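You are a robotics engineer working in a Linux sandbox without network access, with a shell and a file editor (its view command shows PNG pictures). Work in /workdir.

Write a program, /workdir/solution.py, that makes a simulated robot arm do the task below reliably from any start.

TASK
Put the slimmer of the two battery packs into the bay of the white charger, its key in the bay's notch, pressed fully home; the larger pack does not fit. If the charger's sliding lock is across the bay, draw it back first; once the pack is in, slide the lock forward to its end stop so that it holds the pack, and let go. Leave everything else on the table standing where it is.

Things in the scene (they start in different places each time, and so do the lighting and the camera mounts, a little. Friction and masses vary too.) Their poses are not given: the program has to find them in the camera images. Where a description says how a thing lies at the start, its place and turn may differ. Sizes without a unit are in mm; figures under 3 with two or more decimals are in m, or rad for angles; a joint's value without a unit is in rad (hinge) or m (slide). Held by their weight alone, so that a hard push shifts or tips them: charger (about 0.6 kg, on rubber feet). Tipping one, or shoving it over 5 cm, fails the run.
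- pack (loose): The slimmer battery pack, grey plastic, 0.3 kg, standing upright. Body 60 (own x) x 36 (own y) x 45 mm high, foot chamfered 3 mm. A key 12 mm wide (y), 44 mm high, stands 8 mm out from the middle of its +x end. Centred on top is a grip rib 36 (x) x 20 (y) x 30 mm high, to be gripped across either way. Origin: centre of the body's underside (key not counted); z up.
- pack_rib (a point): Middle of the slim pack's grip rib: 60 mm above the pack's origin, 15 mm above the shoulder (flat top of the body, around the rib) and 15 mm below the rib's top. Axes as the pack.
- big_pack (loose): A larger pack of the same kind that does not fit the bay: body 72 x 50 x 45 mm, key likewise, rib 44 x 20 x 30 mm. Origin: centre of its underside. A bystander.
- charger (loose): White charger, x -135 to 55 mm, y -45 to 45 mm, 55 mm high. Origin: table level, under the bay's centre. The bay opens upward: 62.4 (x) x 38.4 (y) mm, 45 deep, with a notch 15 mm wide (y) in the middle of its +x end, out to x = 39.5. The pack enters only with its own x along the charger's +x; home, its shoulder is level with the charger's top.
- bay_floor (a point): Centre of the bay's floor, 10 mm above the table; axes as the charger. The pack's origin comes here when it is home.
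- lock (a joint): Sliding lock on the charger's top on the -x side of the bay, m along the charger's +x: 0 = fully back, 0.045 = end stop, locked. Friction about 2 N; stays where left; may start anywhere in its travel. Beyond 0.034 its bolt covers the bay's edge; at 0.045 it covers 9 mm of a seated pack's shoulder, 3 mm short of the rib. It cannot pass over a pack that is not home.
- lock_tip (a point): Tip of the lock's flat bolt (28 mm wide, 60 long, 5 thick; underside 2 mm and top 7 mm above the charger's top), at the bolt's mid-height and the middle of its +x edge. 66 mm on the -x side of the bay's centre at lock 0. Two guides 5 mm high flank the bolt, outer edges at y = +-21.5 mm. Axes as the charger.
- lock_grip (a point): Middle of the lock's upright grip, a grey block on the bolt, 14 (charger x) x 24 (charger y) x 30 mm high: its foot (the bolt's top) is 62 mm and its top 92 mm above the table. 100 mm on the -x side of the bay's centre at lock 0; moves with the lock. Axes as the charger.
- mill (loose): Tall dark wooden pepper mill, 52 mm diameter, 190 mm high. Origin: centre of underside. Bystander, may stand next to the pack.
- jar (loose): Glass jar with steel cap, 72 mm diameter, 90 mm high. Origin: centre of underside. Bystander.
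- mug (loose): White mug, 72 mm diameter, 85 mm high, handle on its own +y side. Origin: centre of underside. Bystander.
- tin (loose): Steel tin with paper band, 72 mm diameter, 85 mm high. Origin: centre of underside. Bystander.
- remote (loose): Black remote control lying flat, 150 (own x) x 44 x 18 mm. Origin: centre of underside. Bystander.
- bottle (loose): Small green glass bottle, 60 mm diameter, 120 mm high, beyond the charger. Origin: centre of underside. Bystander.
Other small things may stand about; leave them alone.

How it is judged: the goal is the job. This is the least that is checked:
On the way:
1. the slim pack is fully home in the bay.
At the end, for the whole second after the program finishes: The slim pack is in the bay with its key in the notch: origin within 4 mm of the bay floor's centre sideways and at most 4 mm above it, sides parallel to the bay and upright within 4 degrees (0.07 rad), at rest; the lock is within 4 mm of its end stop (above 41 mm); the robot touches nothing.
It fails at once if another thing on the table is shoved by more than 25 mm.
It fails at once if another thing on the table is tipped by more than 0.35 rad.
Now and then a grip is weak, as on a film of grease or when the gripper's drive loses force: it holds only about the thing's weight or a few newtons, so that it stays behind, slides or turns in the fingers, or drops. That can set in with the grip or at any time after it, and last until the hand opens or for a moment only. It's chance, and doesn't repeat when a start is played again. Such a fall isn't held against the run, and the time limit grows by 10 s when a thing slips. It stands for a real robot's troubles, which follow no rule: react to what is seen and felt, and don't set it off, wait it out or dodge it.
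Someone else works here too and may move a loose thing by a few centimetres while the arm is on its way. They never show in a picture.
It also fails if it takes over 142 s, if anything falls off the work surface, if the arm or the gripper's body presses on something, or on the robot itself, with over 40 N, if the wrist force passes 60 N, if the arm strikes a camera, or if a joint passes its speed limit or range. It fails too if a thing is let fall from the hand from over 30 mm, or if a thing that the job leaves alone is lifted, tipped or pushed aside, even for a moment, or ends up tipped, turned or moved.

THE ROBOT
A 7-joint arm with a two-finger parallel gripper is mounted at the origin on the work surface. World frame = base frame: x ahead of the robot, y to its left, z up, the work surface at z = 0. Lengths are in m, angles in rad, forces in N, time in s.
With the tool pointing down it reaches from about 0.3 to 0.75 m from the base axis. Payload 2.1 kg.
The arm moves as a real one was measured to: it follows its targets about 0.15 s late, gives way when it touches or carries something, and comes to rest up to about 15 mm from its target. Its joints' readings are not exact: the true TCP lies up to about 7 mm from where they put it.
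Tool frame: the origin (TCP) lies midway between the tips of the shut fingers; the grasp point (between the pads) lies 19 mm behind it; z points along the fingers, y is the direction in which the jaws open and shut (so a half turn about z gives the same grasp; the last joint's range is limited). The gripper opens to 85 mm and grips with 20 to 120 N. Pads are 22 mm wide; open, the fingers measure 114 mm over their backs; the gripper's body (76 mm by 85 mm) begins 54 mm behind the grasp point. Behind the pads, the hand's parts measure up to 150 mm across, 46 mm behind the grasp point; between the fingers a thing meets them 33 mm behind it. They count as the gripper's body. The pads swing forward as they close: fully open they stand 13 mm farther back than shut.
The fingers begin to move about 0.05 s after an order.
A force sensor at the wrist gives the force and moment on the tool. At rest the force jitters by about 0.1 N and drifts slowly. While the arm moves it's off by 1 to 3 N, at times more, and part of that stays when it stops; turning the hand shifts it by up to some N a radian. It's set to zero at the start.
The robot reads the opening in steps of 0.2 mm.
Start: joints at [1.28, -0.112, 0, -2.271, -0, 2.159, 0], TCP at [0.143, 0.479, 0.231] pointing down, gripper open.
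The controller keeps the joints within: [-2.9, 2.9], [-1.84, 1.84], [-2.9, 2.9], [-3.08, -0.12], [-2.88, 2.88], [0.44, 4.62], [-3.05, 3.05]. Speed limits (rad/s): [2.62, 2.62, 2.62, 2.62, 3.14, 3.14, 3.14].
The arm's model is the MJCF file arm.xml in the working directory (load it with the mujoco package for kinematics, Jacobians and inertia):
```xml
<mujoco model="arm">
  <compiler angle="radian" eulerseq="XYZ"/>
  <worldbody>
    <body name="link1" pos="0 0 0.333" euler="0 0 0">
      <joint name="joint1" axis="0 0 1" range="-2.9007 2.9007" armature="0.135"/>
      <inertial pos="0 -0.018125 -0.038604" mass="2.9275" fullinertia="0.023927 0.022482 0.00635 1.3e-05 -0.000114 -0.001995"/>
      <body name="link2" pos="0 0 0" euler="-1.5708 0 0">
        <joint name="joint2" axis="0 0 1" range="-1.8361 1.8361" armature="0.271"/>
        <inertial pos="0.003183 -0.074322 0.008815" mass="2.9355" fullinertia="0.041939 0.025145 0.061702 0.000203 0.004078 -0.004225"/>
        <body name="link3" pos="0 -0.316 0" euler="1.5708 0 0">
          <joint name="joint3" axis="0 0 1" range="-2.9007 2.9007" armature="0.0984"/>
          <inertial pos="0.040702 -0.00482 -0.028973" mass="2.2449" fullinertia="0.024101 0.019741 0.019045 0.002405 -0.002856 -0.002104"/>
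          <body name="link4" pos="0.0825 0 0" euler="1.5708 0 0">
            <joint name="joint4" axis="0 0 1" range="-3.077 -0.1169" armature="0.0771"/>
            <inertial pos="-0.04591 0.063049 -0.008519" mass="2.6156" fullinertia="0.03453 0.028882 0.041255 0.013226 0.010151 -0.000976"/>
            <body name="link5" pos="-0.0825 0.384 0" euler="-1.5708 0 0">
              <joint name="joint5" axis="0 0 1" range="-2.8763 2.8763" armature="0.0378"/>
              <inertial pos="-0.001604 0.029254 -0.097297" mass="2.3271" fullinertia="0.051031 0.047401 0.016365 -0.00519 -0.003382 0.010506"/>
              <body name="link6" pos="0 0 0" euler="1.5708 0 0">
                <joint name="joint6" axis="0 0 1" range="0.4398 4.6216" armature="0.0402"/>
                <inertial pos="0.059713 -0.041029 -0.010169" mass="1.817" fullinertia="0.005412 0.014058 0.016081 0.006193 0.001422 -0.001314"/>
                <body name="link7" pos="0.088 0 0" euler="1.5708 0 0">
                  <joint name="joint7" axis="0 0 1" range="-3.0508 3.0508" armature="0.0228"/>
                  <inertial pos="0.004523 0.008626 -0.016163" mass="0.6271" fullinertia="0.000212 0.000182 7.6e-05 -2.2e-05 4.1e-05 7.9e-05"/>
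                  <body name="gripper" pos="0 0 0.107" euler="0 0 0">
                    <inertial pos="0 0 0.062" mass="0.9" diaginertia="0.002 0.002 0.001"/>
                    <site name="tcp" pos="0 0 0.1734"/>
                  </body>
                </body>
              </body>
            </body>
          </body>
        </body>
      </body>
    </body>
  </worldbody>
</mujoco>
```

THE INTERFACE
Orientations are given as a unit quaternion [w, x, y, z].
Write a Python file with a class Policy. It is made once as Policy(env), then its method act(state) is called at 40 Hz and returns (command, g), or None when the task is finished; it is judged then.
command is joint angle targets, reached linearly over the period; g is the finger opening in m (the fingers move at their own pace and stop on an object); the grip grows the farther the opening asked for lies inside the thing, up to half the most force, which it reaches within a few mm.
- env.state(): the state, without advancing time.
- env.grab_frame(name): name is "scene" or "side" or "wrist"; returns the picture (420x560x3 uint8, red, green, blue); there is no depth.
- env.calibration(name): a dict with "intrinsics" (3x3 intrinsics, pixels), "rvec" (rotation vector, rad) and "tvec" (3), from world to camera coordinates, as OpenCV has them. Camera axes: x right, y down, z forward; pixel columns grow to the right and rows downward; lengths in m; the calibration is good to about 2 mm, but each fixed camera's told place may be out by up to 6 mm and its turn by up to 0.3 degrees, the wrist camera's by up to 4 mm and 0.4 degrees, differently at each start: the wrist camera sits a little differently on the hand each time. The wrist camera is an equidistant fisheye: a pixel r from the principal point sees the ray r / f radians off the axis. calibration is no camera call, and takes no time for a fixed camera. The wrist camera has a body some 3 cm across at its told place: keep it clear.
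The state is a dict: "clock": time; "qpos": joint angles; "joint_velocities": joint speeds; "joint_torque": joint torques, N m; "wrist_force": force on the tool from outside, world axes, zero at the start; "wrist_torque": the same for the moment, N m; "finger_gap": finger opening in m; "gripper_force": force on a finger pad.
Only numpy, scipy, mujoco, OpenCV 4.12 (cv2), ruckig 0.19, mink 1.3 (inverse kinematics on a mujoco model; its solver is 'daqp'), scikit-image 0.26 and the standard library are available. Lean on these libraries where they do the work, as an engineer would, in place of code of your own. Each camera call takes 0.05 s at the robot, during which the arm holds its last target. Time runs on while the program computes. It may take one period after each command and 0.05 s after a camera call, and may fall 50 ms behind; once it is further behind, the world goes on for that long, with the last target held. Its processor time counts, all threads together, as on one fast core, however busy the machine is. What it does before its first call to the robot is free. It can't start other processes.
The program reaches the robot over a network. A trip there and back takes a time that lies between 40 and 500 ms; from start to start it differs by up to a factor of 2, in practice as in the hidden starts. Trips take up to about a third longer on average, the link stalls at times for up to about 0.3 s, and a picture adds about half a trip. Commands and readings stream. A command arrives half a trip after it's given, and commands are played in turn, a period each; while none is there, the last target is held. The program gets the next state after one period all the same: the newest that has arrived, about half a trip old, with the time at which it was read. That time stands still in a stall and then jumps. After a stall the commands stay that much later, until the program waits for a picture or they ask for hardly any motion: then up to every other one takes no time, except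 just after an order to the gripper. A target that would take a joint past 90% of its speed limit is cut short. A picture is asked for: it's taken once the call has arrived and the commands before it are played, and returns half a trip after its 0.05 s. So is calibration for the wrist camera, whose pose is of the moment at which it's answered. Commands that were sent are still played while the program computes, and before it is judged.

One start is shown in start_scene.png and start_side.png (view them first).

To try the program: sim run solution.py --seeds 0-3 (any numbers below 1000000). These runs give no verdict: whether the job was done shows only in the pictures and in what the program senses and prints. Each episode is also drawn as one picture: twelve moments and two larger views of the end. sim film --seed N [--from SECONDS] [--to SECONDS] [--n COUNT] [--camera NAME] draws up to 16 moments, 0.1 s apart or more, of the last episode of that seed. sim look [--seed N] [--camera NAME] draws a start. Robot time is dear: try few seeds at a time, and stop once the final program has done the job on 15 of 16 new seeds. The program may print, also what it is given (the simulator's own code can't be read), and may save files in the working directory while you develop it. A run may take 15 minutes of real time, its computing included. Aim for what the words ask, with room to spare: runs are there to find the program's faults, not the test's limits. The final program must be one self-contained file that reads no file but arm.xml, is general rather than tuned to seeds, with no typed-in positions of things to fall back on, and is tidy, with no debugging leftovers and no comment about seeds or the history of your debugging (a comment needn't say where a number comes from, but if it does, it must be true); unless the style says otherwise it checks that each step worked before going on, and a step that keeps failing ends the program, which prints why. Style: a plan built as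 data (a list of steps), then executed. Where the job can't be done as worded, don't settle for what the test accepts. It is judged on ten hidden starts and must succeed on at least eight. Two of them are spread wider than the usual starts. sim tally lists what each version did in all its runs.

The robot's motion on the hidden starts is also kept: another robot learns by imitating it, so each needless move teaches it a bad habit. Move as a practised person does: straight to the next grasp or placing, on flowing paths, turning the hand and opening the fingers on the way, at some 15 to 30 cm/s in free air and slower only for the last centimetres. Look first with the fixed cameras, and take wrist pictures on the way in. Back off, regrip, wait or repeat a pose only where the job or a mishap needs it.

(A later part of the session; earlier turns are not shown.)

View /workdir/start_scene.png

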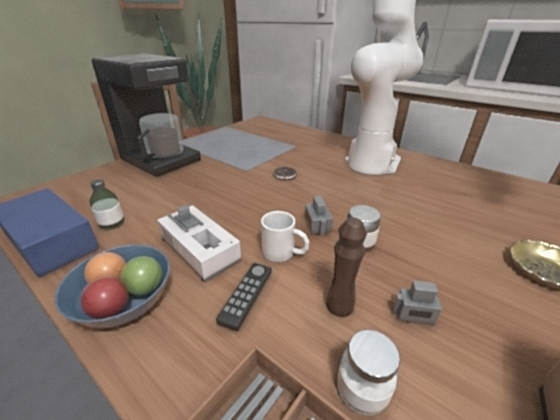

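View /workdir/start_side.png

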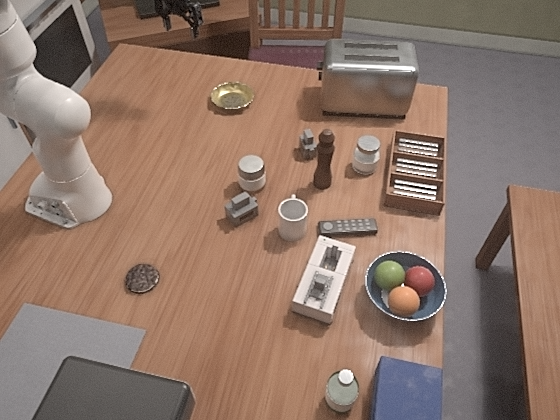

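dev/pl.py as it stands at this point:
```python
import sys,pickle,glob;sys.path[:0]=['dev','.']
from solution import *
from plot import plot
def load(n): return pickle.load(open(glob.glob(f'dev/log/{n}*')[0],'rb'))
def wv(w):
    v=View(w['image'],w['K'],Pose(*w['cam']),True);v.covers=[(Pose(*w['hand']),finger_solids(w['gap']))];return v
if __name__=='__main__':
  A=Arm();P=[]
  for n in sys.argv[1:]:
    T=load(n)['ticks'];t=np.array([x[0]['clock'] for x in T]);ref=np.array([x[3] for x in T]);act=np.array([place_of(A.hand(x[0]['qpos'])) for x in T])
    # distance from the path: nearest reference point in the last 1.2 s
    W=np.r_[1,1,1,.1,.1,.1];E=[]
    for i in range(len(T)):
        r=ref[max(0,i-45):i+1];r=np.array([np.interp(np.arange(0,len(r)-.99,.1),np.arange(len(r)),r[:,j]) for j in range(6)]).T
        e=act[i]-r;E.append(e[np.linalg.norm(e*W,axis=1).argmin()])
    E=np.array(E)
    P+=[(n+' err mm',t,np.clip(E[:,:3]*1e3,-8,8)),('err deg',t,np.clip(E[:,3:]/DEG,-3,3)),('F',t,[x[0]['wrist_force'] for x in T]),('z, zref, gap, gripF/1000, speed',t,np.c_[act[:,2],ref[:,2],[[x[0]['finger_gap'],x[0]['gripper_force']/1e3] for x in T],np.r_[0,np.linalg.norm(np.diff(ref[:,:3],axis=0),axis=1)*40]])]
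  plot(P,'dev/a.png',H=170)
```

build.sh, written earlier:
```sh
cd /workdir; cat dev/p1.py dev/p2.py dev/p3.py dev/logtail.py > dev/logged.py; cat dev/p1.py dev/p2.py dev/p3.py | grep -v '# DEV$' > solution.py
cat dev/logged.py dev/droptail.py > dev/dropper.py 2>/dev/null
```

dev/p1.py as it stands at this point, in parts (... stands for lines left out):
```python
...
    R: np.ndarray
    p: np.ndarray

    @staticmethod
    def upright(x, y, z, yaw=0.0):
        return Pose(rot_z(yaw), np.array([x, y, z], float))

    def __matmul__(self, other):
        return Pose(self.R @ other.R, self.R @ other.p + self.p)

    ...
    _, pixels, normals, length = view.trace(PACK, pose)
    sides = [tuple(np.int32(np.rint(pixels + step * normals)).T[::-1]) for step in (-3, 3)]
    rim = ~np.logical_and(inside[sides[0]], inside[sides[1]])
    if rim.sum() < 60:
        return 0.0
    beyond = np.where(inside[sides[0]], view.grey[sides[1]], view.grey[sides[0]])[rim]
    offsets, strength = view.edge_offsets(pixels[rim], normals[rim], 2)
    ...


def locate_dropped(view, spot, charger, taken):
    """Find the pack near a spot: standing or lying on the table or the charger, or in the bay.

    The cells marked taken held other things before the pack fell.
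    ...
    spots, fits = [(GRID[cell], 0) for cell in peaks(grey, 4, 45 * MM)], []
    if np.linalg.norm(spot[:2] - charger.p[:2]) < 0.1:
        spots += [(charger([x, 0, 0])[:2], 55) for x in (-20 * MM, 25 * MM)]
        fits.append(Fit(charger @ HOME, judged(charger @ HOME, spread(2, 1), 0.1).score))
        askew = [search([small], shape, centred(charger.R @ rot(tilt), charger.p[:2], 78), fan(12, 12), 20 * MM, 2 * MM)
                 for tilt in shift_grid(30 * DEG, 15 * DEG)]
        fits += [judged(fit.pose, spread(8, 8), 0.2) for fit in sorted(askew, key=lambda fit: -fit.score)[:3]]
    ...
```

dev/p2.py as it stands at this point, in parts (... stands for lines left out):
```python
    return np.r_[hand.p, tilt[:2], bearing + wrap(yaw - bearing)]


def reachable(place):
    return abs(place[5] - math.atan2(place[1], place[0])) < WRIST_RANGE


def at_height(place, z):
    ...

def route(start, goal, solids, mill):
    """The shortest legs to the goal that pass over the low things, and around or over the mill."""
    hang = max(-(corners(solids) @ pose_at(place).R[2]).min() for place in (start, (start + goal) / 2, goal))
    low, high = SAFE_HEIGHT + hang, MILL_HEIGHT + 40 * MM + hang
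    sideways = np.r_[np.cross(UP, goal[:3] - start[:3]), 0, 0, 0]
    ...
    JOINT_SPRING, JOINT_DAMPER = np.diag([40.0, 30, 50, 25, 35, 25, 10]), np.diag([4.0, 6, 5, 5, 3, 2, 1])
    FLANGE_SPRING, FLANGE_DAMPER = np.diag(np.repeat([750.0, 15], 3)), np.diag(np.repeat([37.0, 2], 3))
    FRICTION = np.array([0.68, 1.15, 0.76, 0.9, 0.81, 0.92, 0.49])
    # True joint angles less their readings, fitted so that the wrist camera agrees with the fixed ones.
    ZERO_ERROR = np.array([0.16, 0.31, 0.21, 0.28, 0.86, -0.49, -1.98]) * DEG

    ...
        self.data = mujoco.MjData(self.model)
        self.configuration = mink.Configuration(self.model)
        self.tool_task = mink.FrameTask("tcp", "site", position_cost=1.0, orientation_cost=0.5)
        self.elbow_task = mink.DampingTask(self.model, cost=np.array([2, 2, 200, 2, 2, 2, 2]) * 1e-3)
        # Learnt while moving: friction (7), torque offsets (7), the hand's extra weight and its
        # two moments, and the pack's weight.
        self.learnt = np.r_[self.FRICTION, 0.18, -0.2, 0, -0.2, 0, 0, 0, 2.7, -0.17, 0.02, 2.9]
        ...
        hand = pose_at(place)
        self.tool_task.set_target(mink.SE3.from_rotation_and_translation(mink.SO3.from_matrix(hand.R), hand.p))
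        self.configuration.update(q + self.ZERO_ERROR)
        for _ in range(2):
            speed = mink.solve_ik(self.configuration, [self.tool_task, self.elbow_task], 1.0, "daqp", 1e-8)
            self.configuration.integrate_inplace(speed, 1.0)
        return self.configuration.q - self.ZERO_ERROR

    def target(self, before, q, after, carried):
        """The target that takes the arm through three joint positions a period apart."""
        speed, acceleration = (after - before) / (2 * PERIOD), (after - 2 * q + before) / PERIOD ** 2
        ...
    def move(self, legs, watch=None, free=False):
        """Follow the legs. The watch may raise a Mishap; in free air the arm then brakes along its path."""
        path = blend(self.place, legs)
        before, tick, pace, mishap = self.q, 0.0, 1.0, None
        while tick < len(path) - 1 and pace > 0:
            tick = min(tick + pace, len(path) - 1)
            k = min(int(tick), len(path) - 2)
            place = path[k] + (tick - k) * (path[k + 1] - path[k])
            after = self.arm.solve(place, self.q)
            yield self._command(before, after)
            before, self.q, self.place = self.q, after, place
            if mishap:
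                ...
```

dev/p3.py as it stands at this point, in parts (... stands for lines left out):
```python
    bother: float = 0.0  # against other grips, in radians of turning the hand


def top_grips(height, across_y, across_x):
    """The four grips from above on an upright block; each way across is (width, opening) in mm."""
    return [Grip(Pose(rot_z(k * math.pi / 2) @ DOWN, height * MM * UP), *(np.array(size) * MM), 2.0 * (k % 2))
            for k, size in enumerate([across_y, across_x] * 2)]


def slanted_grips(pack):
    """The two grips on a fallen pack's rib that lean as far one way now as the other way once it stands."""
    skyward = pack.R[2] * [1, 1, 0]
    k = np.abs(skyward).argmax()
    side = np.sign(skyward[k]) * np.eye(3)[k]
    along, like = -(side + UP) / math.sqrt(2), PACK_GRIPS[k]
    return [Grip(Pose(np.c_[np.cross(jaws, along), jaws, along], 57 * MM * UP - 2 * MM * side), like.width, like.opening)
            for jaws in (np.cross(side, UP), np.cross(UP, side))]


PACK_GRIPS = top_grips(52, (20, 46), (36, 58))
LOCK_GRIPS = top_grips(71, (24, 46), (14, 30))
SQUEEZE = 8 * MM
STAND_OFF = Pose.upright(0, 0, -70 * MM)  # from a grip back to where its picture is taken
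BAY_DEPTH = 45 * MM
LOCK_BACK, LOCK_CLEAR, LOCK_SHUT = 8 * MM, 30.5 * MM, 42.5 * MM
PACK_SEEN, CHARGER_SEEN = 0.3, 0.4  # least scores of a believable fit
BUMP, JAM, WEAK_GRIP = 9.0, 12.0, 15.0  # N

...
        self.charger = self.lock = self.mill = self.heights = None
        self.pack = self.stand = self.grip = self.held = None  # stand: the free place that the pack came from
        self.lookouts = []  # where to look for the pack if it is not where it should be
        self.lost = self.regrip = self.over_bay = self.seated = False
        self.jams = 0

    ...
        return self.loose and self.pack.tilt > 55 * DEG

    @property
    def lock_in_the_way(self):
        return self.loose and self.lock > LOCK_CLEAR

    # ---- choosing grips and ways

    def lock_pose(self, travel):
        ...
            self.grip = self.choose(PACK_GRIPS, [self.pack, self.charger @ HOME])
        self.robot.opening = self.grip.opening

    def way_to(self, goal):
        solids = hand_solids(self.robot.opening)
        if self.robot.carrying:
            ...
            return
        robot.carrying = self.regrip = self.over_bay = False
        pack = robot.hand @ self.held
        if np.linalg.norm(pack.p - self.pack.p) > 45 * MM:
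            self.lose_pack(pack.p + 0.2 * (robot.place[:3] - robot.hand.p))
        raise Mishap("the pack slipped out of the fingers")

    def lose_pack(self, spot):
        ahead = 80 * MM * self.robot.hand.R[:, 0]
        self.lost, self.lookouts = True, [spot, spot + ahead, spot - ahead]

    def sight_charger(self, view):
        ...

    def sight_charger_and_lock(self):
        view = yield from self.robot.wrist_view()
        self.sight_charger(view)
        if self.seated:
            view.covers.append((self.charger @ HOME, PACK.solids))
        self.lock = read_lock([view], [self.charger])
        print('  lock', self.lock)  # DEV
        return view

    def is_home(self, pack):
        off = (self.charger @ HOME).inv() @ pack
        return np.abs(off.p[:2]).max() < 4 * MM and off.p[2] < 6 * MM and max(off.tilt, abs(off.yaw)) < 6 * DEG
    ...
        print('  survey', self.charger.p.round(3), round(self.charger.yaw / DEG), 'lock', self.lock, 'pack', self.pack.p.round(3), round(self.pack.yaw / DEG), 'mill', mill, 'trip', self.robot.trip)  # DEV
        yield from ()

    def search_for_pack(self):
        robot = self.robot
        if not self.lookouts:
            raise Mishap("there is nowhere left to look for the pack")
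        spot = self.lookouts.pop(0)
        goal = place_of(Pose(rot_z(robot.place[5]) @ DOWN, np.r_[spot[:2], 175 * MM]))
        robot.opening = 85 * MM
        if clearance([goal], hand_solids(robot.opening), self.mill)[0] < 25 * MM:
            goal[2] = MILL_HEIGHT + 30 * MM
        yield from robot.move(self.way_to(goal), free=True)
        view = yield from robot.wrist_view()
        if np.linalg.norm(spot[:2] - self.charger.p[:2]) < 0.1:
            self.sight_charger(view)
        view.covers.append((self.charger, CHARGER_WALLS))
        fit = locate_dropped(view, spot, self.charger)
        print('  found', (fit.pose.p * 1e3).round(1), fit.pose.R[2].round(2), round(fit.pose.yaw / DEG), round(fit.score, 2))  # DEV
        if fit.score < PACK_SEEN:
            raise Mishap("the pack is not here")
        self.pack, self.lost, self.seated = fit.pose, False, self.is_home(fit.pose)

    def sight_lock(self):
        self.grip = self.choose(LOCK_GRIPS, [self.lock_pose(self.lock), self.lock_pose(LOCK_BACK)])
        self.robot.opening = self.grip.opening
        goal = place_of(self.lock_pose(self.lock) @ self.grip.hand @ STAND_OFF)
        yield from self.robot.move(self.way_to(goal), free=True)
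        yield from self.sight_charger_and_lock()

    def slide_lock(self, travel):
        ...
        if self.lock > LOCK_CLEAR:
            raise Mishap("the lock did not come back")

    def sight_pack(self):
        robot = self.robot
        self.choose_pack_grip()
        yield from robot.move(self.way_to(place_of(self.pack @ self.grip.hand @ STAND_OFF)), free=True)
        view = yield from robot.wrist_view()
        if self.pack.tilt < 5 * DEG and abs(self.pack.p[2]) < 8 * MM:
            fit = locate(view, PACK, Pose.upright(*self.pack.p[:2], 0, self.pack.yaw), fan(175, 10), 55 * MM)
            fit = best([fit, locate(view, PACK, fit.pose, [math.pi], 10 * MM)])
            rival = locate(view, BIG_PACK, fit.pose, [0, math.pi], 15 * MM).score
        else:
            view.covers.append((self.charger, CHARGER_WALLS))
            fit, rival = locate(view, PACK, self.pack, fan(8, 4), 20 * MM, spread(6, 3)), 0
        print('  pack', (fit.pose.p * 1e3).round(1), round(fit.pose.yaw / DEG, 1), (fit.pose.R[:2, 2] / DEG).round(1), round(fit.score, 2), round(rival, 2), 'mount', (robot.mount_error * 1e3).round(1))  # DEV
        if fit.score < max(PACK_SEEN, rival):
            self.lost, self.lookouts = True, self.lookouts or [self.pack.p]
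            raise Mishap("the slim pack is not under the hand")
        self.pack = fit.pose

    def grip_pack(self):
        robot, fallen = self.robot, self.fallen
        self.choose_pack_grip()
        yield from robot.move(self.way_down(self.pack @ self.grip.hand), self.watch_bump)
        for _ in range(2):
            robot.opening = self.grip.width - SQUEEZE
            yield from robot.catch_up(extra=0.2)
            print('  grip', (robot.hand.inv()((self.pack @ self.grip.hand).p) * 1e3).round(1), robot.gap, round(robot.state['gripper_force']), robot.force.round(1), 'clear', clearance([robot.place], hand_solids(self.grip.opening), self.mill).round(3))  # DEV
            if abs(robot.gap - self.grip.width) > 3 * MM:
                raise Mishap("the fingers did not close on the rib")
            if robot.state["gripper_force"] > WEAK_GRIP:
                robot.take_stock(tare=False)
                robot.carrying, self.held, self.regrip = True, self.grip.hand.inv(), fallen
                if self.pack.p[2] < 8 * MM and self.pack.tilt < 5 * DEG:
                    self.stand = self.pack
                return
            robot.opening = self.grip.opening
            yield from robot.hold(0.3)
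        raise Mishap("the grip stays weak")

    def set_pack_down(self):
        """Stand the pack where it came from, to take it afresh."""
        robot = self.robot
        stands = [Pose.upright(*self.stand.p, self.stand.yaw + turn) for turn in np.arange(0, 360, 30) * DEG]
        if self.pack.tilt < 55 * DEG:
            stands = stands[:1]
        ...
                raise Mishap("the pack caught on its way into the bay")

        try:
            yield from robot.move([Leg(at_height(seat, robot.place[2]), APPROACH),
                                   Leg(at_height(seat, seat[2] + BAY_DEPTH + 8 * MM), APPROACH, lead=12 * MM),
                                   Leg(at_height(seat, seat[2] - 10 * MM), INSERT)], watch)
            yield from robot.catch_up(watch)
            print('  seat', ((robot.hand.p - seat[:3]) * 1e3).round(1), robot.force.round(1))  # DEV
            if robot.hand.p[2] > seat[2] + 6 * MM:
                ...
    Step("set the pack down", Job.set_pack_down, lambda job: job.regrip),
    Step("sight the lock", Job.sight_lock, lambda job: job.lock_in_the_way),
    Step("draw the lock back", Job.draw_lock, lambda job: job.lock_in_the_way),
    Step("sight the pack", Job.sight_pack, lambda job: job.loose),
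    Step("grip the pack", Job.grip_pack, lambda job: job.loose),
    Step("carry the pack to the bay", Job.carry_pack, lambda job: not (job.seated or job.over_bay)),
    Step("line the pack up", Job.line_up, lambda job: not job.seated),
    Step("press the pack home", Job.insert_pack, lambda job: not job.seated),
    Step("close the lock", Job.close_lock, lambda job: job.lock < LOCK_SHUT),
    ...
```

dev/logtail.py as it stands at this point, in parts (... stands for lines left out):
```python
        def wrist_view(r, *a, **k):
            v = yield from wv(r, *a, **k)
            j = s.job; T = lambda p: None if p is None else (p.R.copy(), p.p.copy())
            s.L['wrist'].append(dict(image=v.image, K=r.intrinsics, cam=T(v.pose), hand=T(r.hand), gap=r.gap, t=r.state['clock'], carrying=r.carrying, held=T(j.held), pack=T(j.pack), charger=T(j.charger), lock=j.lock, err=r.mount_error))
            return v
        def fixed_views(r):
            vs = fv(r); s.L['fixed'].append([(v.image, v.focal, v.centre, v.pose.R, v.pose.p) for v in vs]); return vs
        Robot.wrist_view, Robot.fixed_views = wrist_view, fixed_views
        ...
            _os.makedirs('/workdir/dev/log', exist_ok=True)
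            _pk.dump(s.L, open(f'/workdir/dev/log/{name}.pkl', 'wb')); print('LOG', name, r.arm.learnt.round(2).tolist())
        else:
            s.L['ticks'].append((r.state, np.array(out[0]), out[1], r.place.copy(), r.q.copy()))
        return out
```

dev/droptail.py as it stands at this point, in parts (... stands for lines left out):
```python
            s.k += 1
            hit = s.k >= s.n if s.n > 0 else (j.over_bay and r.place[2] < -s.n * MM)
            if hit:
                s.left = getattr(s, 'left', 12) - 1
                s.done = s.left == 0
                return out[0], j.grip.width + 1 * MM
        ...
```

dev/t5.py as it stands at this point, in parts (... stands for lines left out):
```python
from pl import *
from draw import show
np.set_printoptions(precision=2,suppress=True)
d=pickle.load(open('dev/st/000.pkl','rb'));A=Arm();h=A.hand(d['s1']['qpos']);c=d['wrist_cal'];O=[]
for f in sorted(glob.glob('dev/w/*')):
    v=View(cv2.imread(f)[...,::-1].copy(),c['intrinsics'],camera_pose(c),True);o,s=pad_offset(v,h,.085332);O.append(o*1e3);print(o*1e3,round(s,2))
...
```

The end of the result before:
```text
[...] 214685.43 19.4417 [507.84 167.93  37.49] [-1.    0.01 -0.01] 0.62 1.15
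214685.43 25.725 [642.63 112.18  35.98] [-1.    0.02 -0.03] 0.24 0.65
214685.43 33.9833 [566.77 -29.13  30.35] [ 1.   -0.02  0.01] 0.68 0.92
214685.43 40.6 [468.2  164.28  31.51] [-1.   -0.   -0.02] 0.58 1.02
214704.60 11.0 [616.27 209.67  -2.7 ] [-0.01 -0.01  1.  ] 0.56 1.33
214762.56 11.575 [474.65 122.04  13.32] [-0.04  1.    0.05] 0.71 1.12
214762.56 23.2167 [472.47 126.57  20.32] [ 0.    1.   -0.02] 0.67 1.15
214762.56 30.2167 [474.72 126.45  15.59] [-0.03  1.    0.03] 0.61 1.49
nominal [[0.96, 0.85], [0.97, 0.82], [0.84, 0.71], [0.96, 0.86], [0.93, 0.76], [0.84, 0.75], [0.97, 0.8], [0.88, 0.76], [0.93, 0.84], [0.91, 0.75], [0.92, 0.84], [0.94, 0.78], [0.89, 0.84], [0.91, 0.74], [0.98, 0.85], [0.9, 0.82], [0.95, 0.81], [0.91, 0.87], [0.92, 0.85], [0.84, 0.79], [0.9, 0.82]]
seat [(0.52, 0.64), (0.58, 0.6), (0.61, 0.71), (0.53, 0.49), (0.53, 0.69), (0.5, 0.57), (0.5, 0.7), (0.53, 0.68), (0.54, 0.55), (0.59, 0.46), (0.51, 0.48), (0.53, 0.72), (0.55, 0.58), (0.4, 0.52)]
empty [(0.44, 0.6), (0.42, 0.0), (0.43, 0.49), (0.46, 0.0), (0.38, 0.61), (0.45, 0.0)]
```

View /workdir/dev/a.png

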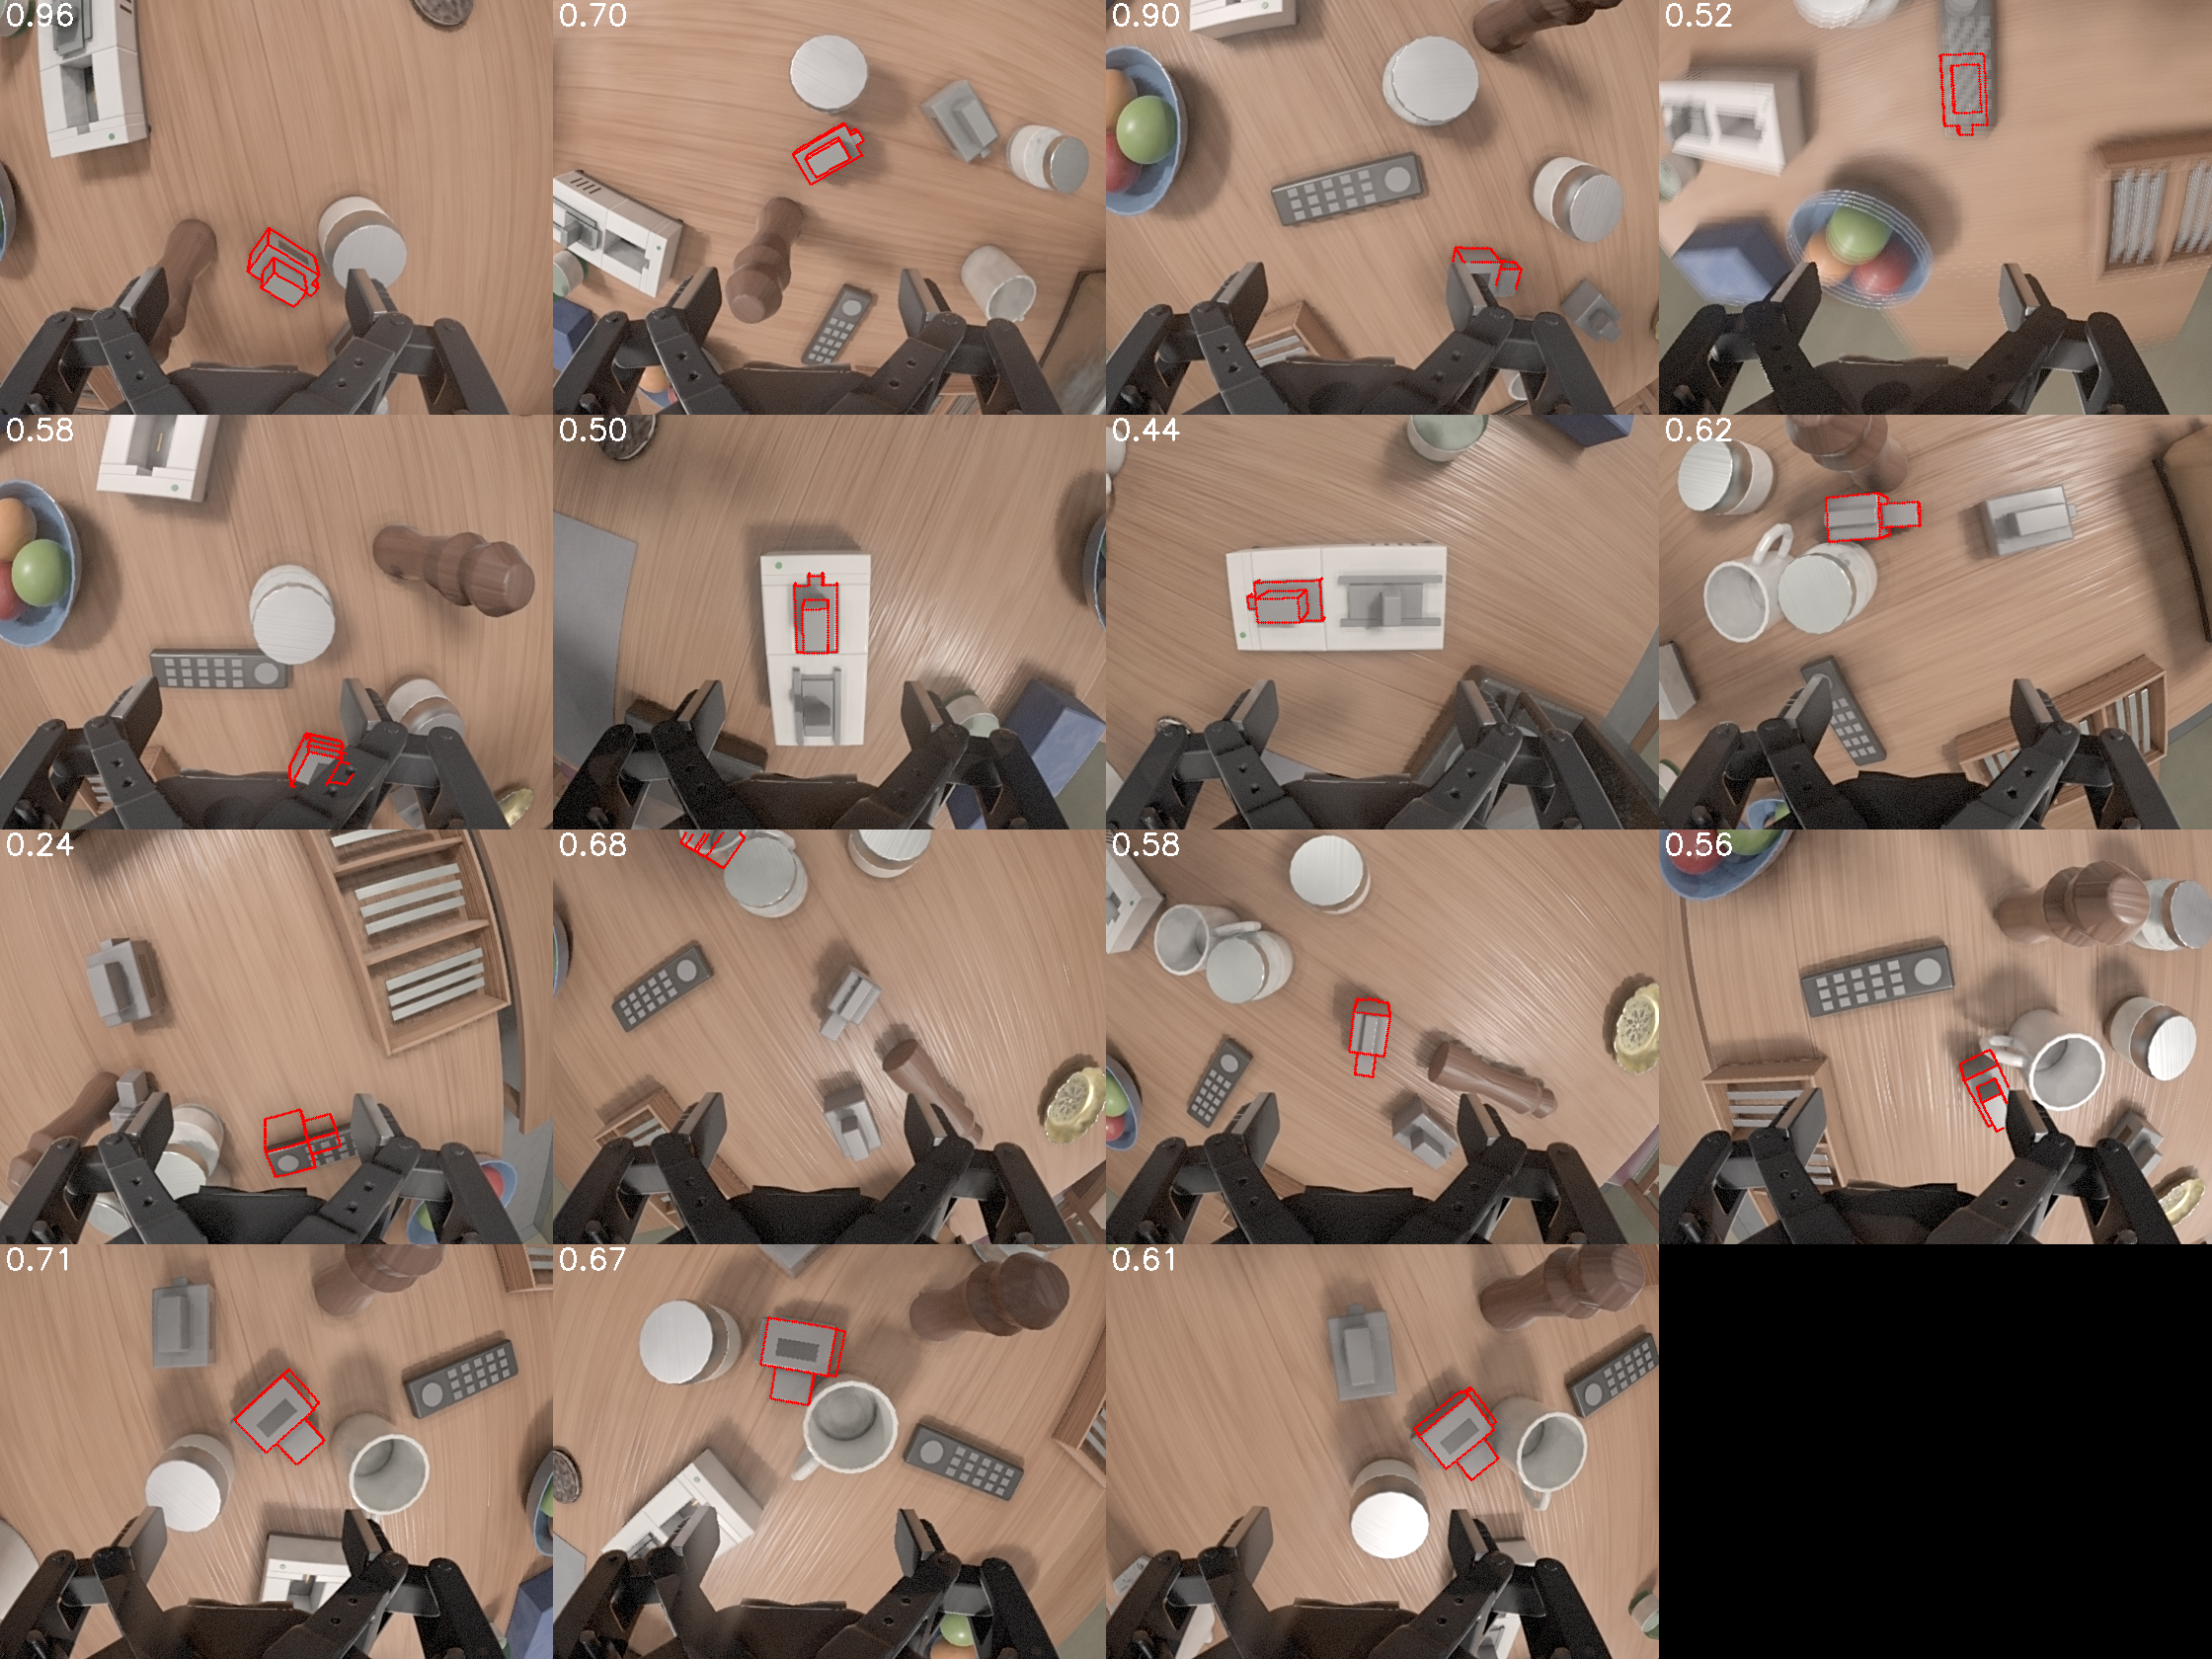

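```bash
cd /workdir; python - <<'E'
def sub(s,a,b):
    assert a in s,a
    return s.replace(a,b)
s=open('dev/p1.py').read()
s=sub(s,"    if rim.sum() < 60:\n","    if rim.sum() < 60 or inside[[0, -1]].any() or inside[:, [0, -1]].any():\n")
s=sub(s,"        fits.append(Fit(charger @ HOME, judged(charger @ HOME, spread(2, 1), 0.1).score))\n","")
s=sub(s,"on the table or the charger, or in the bay.","on the table or the charger, or askew in the bay.")
open('dev/p1.py','w').write(s)

s=open('dev/p2.py').read()
s=sub(s,'''    hang = max(''','''    if np.linalg.norm(goal[:2] - start[:2]) < 25 * MM and np.abs(goal[3:] - start[3:]).max() < 0.3:
        return [Leg(goal, TRAVEL)]
    hang = max(''')
s=sub(s,'''        self.elbow_task = mink.DampingTask(self.model, cost=np.array([2, 2, 200, 2, 2, 2, 2]) * 1e-3)
''','''        # The elbow stays put for an upright hand, and swings to keep a slanted hand's wrist off its singularity.
        self.still_elbow = mink.DampingTask(self.model, cost=np.array([2, 2, 200, 2, 2, 2, 2]) * 1e-3)
        self.free_elbow = mink.DampingTask(self.model, cost=np.array([2, 2, 2, 2, 4, 2, 2]) * 1e-3)
''')
s=sub(s,'''        for _ in range(2):
            speed = mink.solve_ik(self.configuration, [self.tool_task, self.elbow_task], 1.0, "daqp", 1e-8)
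''','''        tasks = [self.tool_task, self.free_elbow if slanted(place) else self.still_elbow]
        for _ in range(2):
            speed = mink.solve_ik(self.configuration, tasks, 1.0, "daqp", 1e-8)
''')
s=sub(s,'''    def target(self''','''    def can_reach(self, start, goal, q):
        """Whether the joints stay inside their ranges on the straight way between two places."""
        low, high = self.model.jnt_range.T
        for place in np.linspace(start, goal, 20):
            q = self.solve(place, q)
            if np.minimum(q - low, high - q).min() < 0.15:
                return False
        return np.linalg.norm(self.hand(q).p - goal[:3]) < MM

    def target(self''')
s=sub(s,'''def reachable(place):
    return abs(place[5] - math.atan2(place[1], place[0])) < WRIST_RANGE
''','''def slanted(place):
    return np.linalg.norm(place[3:5]) > 10 * DEG
''')
s=sub(s,"    # True joint angles","    TOP_SPEED = np.array([1.0, 1.0, 1.0, 1.2, 1.4, 1.4, 2.2])  # well inside the joints' limits\n    # True joint angles")
a=s.index("            tick = min(tick + pace");b=s.index("            yield self._command(before, after)")
s=s[:a]+'''            step = pace
            while True:
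                place = np.array([np.interp(tick + step, ticks, column) for column in path.T])
                after = self.arm.solve(place, self.q)
                haste = np.abs((after - self.q) / (Arm.TOP_SPEED * PERIOD)).max()
                if haste <= 1 or step < 0.02:
                    break
                step /= 1.02 * haste
            tick += step
'''+s[b:]
s=sub(s,"        before, tick, pace, mishap = self.q, 0.0, 1.0, None\n        while tick < len(path) - 1 and pace > 0:","        ticks = np.arange(len(path))\n        before, tick, pace, mishap = self.q, 0.0, 1.0, None\n        while tick < ticks[-1] and pace > 0.05:")
open('dev/p2.py','w').write(s)

s=open('dev/p3.py').read()
a=s.index('def slanted_grips');b=s.index('PACK_GRIPS =')
s=s[:a]+'''def slanted_grips(pack):
    """Grips on a fallen pack's rib that lean one way now, and the other way once the pack stands."""
    k = np.abs(pack.R[2, :2]).argmax()
    side, like = np.sign(pack.R[2, k]) * np.eye(3)[k], PACK_GRIPS[k]
    grips = []
    for (lean, bother), hand in itertools.product(((45 * DEG, 0.0), (30 * DEG, 2.0)), (1, -1)):
        along, jaws = -math.cos(lean) * side - math.sin(lean) * UP, hand * np.cross(side, UP)
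        pose = Pose(np.c_[np.cross(jaws, along), jaws, along], 59 * MM * UP - 2 * MM * side)
        grips.append(Grip(pose, like.width, like.opening, bother))
    return grips


'''+s[b:]
a=s.index('    def cost(');b=s.index('    def way_to')
s=s[:a]+'''    def room(self, place, grip):
        """The open hand's distance at a place from the mill, and from the lower things."""
        solids, heights = hand_solids(grip.opening), self.heights
        charger = within(self.charger, -135, 55, -45, 45)
        distance = np.linalg.norm(GRID - place[:2], axis=2)
        if slanted(place) and not charger.flat[distance.argmin()]:
            heights = np.where(within(self.charger, -107, -48, -12, 12), 92 * MM, np.where(charger, 55 * MM, heights))
        near = (distance < (0.2 if slanted(place) else 0.11)) & (heights > 10 * MM)
        tops = np.c_[GRID[near], heights[near] - 2 * CELL, np.full(near.sum(), 2 * CELL)]
        return clearance([place], solids, self.mill)[0], clearance([place], solids, tops)[0] if near.any() else 1.0

    def cost(self, places, grip):
        """What it costs to take the hand through places: turning, and standing close to other things."""
        robot = self.robot
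        cost = grip.bother + np.abs(np.diff([robot.place[5]] + [place[5] for place in places])).sum()
        for place in places:
            if slanted(place):
                cost += 100 * (not robot.arm.can_reach(robot.place, place, robot.q))
            cost += 100 * (abs(place[5] - math.atan2(place[1], place[0])) > WRIST_RANGE)
            mill, others = np.array(self.room(place, grip)) / MM
            cost += 0.3 * max(0.0, 28 - mill) + 0.25 * max(0.0, 14 - others)
        return cost

    def choose(self, grips, stations):
        """The best grip with which to take a thing through the stations."""
        return min(grips, key=lambda grip: self.cost([place_of(station @ grip.hand) for station in stations], grip))

    def choose_pack_grip(self):
        if self.fallen:
            self.grip = self.choose(slanted_grips(self.pack), [self.pack])
            place = place_of(self.pack @ self.grip.hand)
            if min(self.room(place, self.grip)) < -5 * MM or self.cost([place], self.grip) > 100:
                raise Mishap("the fallen pack cannot be gripped without knocking something")
        else:
            self.grip = self.choose(PACK_GRIPS, [self.pack, self.charger @ HOME])
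        self.robot.opening = self.grip.opening

'''+s[b:]
a=s.index('    def search_for_pack');b=s.index('    def sight_lock')
s=s[:a]+'''    def search_for_pack(self):
        robot = self.robot
        if not self.lookouts:
            raise Mishap("there is nowhere left to look for the pack")
        spot, facing = self.lookouts.pop(0), rot_z(robot.place[5]) @ DOWN
        goal = place_of(Pose(facing, np.r_[spot[:2], 175 * MM] + 40 * MM * facing[:, 0]))  # the camera over the spot
        robot.opening = 85 * MM
        if clearance([goal], hand_solids(robot.opening), self.mill)[0] < 25 * MM:
            goal[2] = MILL_HEIGHT + 30 * MM
        yield from robot.move(self.way_to(goal), free=True)
        view = yield from robot.wrist_view()
        by_bay = np.linalg.norm(spot[:2] - self.charger.p[:2]) < 50 * MM
        if by_bay:
            self.sight_charger(view)
        view.covers.append((self.charger, CHARGER_WALLS))
        fit = locate_dropped(view, spot, self.charger, np.float32(self.heights > 0))
        print('  found', (fit.pose.p * 1e3).round(1), fit.pose.R[2].round(2), round(fit.pose.yaw / DEG), round(fit.score, 2))  # DEV
        if fit.score > PACK_LIKE:
            self.pack = fit.pose
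        elif by_bay:  # a pack in the bay looks much like the empty bay: gripping will tell
            self.pack = self.charger @ HOME
        else:
            raise Mishap("the pack is not here")
        self.lost = False

'''+s[b:]
a=s.index('    def sight_pack');b=s.index('    def set_pack_down')
s=s[:a]+'''    def sight_pack(self):
        robot = self.robot
        self.choose_pack_grip()
        yield from robot.move(self.way_to(place_of(self.pack @ self.grip.hand @ STAND_OFF)), free=True)
        view = yield from robot.wrist_view()
        if standing(self.pack):
            pose = locate(view, PACK, Pose.upright(*self.pack.p[:2], 0, self.pack.yaw), fan(175, 10), 55 * MM).pose
            poses = [pose, locate(view, PACK, pose, [math.pi], 10 * MM).pose]
        else:
            view.covers.append((self.charger, CHARGER_WALLS))
            poses = [locate(view, PACK, self.pack, fan(8, 4), 15 * MM, spread(3, 2)).pose]
        fit = best(Fit(pose, likeness(view, pose)) for pose in poses)
        print('  pack', (fit.pose.p * 1e3).round(1), round(fit.pose.yaw / DEG, 1), (fit.pose.R[:2, 2] / DEG).round(1), [round(likeness(view, p), 2) for p in poses], 'mount', (robot.mount_error * 1e3).round(1))  # DEV
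        if fit.score < PACK_LIKE or standing(fit.pose) and self.is_big_pack(view, fit.pose):
            self.lost, self.lookouts = True, self.lookouts or [self.pack.p]
            raise Mishap("the slim pack is not under the hand")
        self.pack = fit.pose

    def grip_pack(self):
        robot, fallen = self.robot, self.fallen
        self.choose_pack_grip()
        yield from robot.move(self.way_down(self.pack @ self.grip.hand), self.watch_bump)
        for _ in range(2):
            robot.opening = self.grip.width - SQUEEZE
            yield from robot.catch_up(extra=0.2)
            print('  grip', (robot.hand.inv()((self.pack @ self.grip.hand).p) * 1e3).round(1), robot.gap, round(robot.state['gripper_force']), robot.force.round(1), 'room', np.round(self.room(robot.place, self.grip), 3))  # DEV
            if abs(robot.gap - self.grip.width) > 3 * MM:
                if self.in_bay:
                    self.lost = True
                raise Mishap("the fingers did not close on the rib")
            if robot.state["gripper_force"] > WEAK_GRIP:
                robot.take_stock(tare=False)
                robot.carrying, self.held, self.regrip = True, self.grip.hand.inv(), fallen
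                self.over_bay = self.lined_up = self.in_bay
                if standing(self.pack):
                    self.stand = self.pack
                return
            robot.opening = self.grip.opening
            yield from robot.hold(0.3)
        raise Mishap("the grip stays weak")

'''+s[b:]
s=sub(s,'''    def is_home(self, pack):''','''    @staticmethod
    def is_big_pack(view, pose):
        return locate(view, BIG_PACK, pose, [0, math.pi], 15 * MM).score > view.match(PACK, pose)[0]

    def is_home(self, pack):''')
s=sub(s,'''    @property
    def lock_in_the_way(self):
        return self.loose and self.lock > LOCK_CLEAR
''','''    @property
    def in_bay(self):
        return self.is_home(self.pack)

    @property
    def lock_in_the_way(self):
        return self.loose and self.lock > LOCK_CLEAR
''')
s=sub(s,"self.lost = self.regrip = self.over_bay = self.seated = False","self.lost = self.regrip = self.over_bay = self.lined_up = self.seated = False")
s=sub(s,"        self.sight_charger(view)\n\n    def insert_pack","        self.sight_charger(view)\n        self.lined_up = True\n\n    def insert_pack")
s=sub(s,'''        try:
            yield from robot.move([Leg(at_height(seat, robot.place[2]), APPROACH),
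                                   Leg(at_height(seat, seat[2] + BAY_DEPTH + 8 * MM), APPROACH, lead=12 * MM),
''','''        mouth = min(robot.place[2], seat[2] + BAY_DEPTH + 8 * MM)
        self.lined_up = False
        try:
            yield from robot.move([Leg(at_height(seat, robot.place[2]), APPROACH),
                                   Leg(at_height(seat, mouth), APPROACH, lead=12 * MM),
''')
s=sub(s,'Job.line_up, lambda job: not job.seated)','Job.line_up, lambda job: not (job.seated or job.lined_up))')
s=sub(s,'Step("sight the pack", Job.sight_pack, lambda job: job.loose)','Step("sight the pack", Job.sight_pack, lambda job: job.loose and not job.in_bay)')
s=sub(s,"        if np.linalg.norm(pack.p - self.pack.p) > 45 * MM:\n            self.lose_pack(pack.p + 0.2 * (robot.place[:3] - robot.hand.p))","        if np.linalg.norm(pack.p - self.pack.p) > 45 * MM or not standing(self.pack):\n            self.lose_pack(pack.p + 0.2 * (robot.place[:3] - robot.hand.p))")
s=sub(s,'''        ahead = 80 * MM * self.robot.hand.R[:, 0]
        self.lost, self.lookouts = True, [spot, spot + ahead, spot - ahead]''','''        axes = rot_z(self.robot.place[5]).T
        self.lost, self.lookouts = True, [spot + np.array(way) * MM @ axes for way in ((0, 0, 0), (90, 0, 0), (0, 90, 0), (0, -90, 0))]''')
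s=sub(s,"PACK_SEEN, CHARGER_SEEN = 0.3, 0.4  # least scores of a believable fit","PACK_SEEN, CHARGER_SEEN, PACK_LIKE = 0.3, 0.4, 0.53  # the least believable edge scores, and likeness")
s=sub(s,"def top_grips",'''def standing(pack):
    return pack.tilt < 6 * DEG and pack.p[2] < 9 * MM


def top_grips''')
open('dev/p3.py','w').write(s)
s=open('dev/logtail.py').read()
s=sub(s,"err=r.mount_error))\n","err=r.mount_error))\n            s.dump()\n")
s=sub(s,"        wv, fv =","        s.name = f'{_time.time() % 1e6:.2f}'; print('LOG', s.name)\n        wv, fv =")
a=s.index("            name = f'");b=s.index("        else:\n            s.L['ticks']")
s=s[:a]+"            s.dump()\n"+s[b:]+"    def dump(s): _pk.dump(s.L, open(f'/workdir/dev/log/{s.name}.pkl', 'wb'))\n"
open('dev/logtail.py','w').write(s)
s=open('dev/droptail.py').read().replace("'left', 12","'left', 6");open('dev/droptail.py','w').write(s)
E
sh dev/build.sh; cat > dev/t10.py <<'E'
from pl import *
np.set_printoptions(precision=2,suppress=True,linewidth=170)
d=pickle.load(open('dev/st/007.pkl','rb'))
class Env:
    def state(s): return dict(d['s1'])
    def calibration(s,n): return d.get(n+'_cal') or pickle.load(open('dev/st/000.pkl','rb'))['wrist_cal']
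    def grab_frame(s,n): return d[n]
rng=np.random.default_rng(0)
import itertools
for xy,yaw in itertools.product([(.42,-.02),(.66,.0)],range(0,360,45)):
    r=Robot(Env());j=Job(r);list(j.survey());j.heights*=0;j.mill[:,:2]=[0,-1];j.charger=Pose.upright(.5,-.3,0,1.5);j.stand=Pose.upright(.5,.25,0,1);C=[];err=[0]
    def go(legs):
        for c,_ in r.move(legs): C.append(c);err.append(np.linalg.norm(r.arm.hand(r.q).p-r.place[:3]))
    go(j.way_to(np.r_[xy,.175,0,0,rng.uniform(-1.5,1.5)]))
    ax,h=RESTS[rng.integers(1,4)];j.pack=Pose(rot_z(yaw*DEG)@rot(np.array(ax)*math.pi/2),np.r_[xy,h*MM])
    try: j.choose_pack_grip()
    except Mishap as e: print(xy,yaw,ax,e);continue
    go(j.way_to(place_of(j.pack@j.grip.hand@STAND_OFF)));go(j.way_down(j.pack@j.grip.hand));q1=r.q
    r.carrying=True;j.held=j.grip.hand.inv();j.watch_hold=lambda:None;r.catch_up=lambda *a:iter(());r.take_stock=lambda:None
    for c,_ in j.set_pack_down(): C.append(c);err.append(np.linalg.norm(r.arm.hand(r.q).p-r.place[:3]))
    q2=r.q;j.choose_pack_grip();go(j.way_to(place_of(j.pack@j.grip.hand@STAND_OFF)))
    C=np.array(C);lo,hi=r.arm.model.jnt_range.T
    print(xy,yaw,len(C)/40,'err',round(max(err)*1e3,1),'spd',(np.abs(np.diff(C,axis=0)).max(0)*40).max().round(1),'margin',np.minimum(C-lo,hi-C).min().round(2),q1,q2,r.q[2].round(2))
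E
OMP_NUM_THREADS=1 python dev/t10.py
```

```text
(0.42, -0.02) 0 12.775 err 0.0 spd 7.3 margin 0.3 [ 0.24  0.4   0.2  -2.34 -0.94  2.09 -0.35] [ 0.15  0.21 -0.04 -2.34  1.16  2.29 -2.3 ] -0.32
(0.42, -0.02) 45 12.9 err 0.0 spd 16.4 margin 0.3 [-0.35  0.69  0.03 -1.78  0.3   1.74  0.34] [-0.    0.3   0.83 -2.35 -1.36  2.12  2.43] 1.28
(0.42, -0.02) 90 14.125 err 0.0 spd 6.5 margin 0.3 [-0.1   0.81  0.07 -1.55 -0.08  1.58  0.05] [-1.02 -0.82  1.65 -2.74 -0.66  3.47  1.67] 2.42
(0.42, -0.02) 135 12.775 err 0.0 spd 7.0 margin 0.23 [-0.36  0.67  0.04 -1.78  0.29  1.73 -2.79] [-0.15  0.37  0.99 -2.34 -1.42  2.05 -0.7 ] 1.36
(0.42, -0.02) 180 14.025 err 0.0 spd 6.5 margin 0.3 [-0.02  0.78 -0.02 -1.56 -0.03  1.57  0.01] [-1.02 -0.83  1.64 -2.73 -0.72  3.47  1.73] 2.52
(0.42, -0.02) 225 12.825 err 0.0 spd 4.9 margin 0.3 [ 0.22  0.64  0.03 -1.83 -0.4   1.75 -0.28] [ 0.6   0.04 -0.29 -2.58  1.83  2.66 -2.36] -0.51
(0.42, -0.02) 270 [1, 0, 0] the fallen pack cannot be gripped without knocking something
(0.42, -0.02) 315 13.375 err 0.0 spd 8.1 margin 0.02 [-1.36 -0.56  1.68 -2.96 -0.6   3.26  1.82] [ 0.01  1.11  0.15 -0.95  0.49  1.23  0.71] -0.14
(0.66, 0.0) 0 13.15 err 0.0 spd 4.6 margin 0.59 [ 0.58  0.93 -0.33 -1.46 -0.53  2.   -0.88] [-0.04  0.21  0.16 -2.35  1.13  2.32 -2.29] -0.14
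(0.66, 0.0) 45 [1, 0, 0] the fallen pack cannot be gripped without knocking something
(0.66, 0.0) 90 [1, 0, 0] the fallen pack cannot be gripped without knocking something
(0.66, 0.0) 135 [0, -1, 0] the fallen pack cannot be gripped without knocking something
(0.66, 0.0) 180 13.125 err 0.0 spd 4.5 margin 0.41 [-0.57  0.92  0.29 -1.45  0.53  2.    0.94] [ 0.73  0.75  0.05 -1.41 -0.55  1.54  2.59] 0.43
(0.66, 0.0) 225 [-1, 0, 0] the fallen pack cannot be gripped without knocking something
(0.66, 0.0) 270 15.925 err 0.2 spd 31.7 margin 0.1 [ 0.1   0.64 -0.12 -2.49 -0.08  3.93  0.14] [ 0.49  1.32 -0.78 -0.5   0.92  0.93  0.29] -1.32
(0.66, 0.0) 315 13.15 err 0.0 spd 6.1 margin 0.59 [ 1.04  0.72 -0.87 -2.19 -1.08  2.94  2.26] [ 0.26  0.77 -0.14 -1.38  0.56  1.5   0.58] -0.39
```

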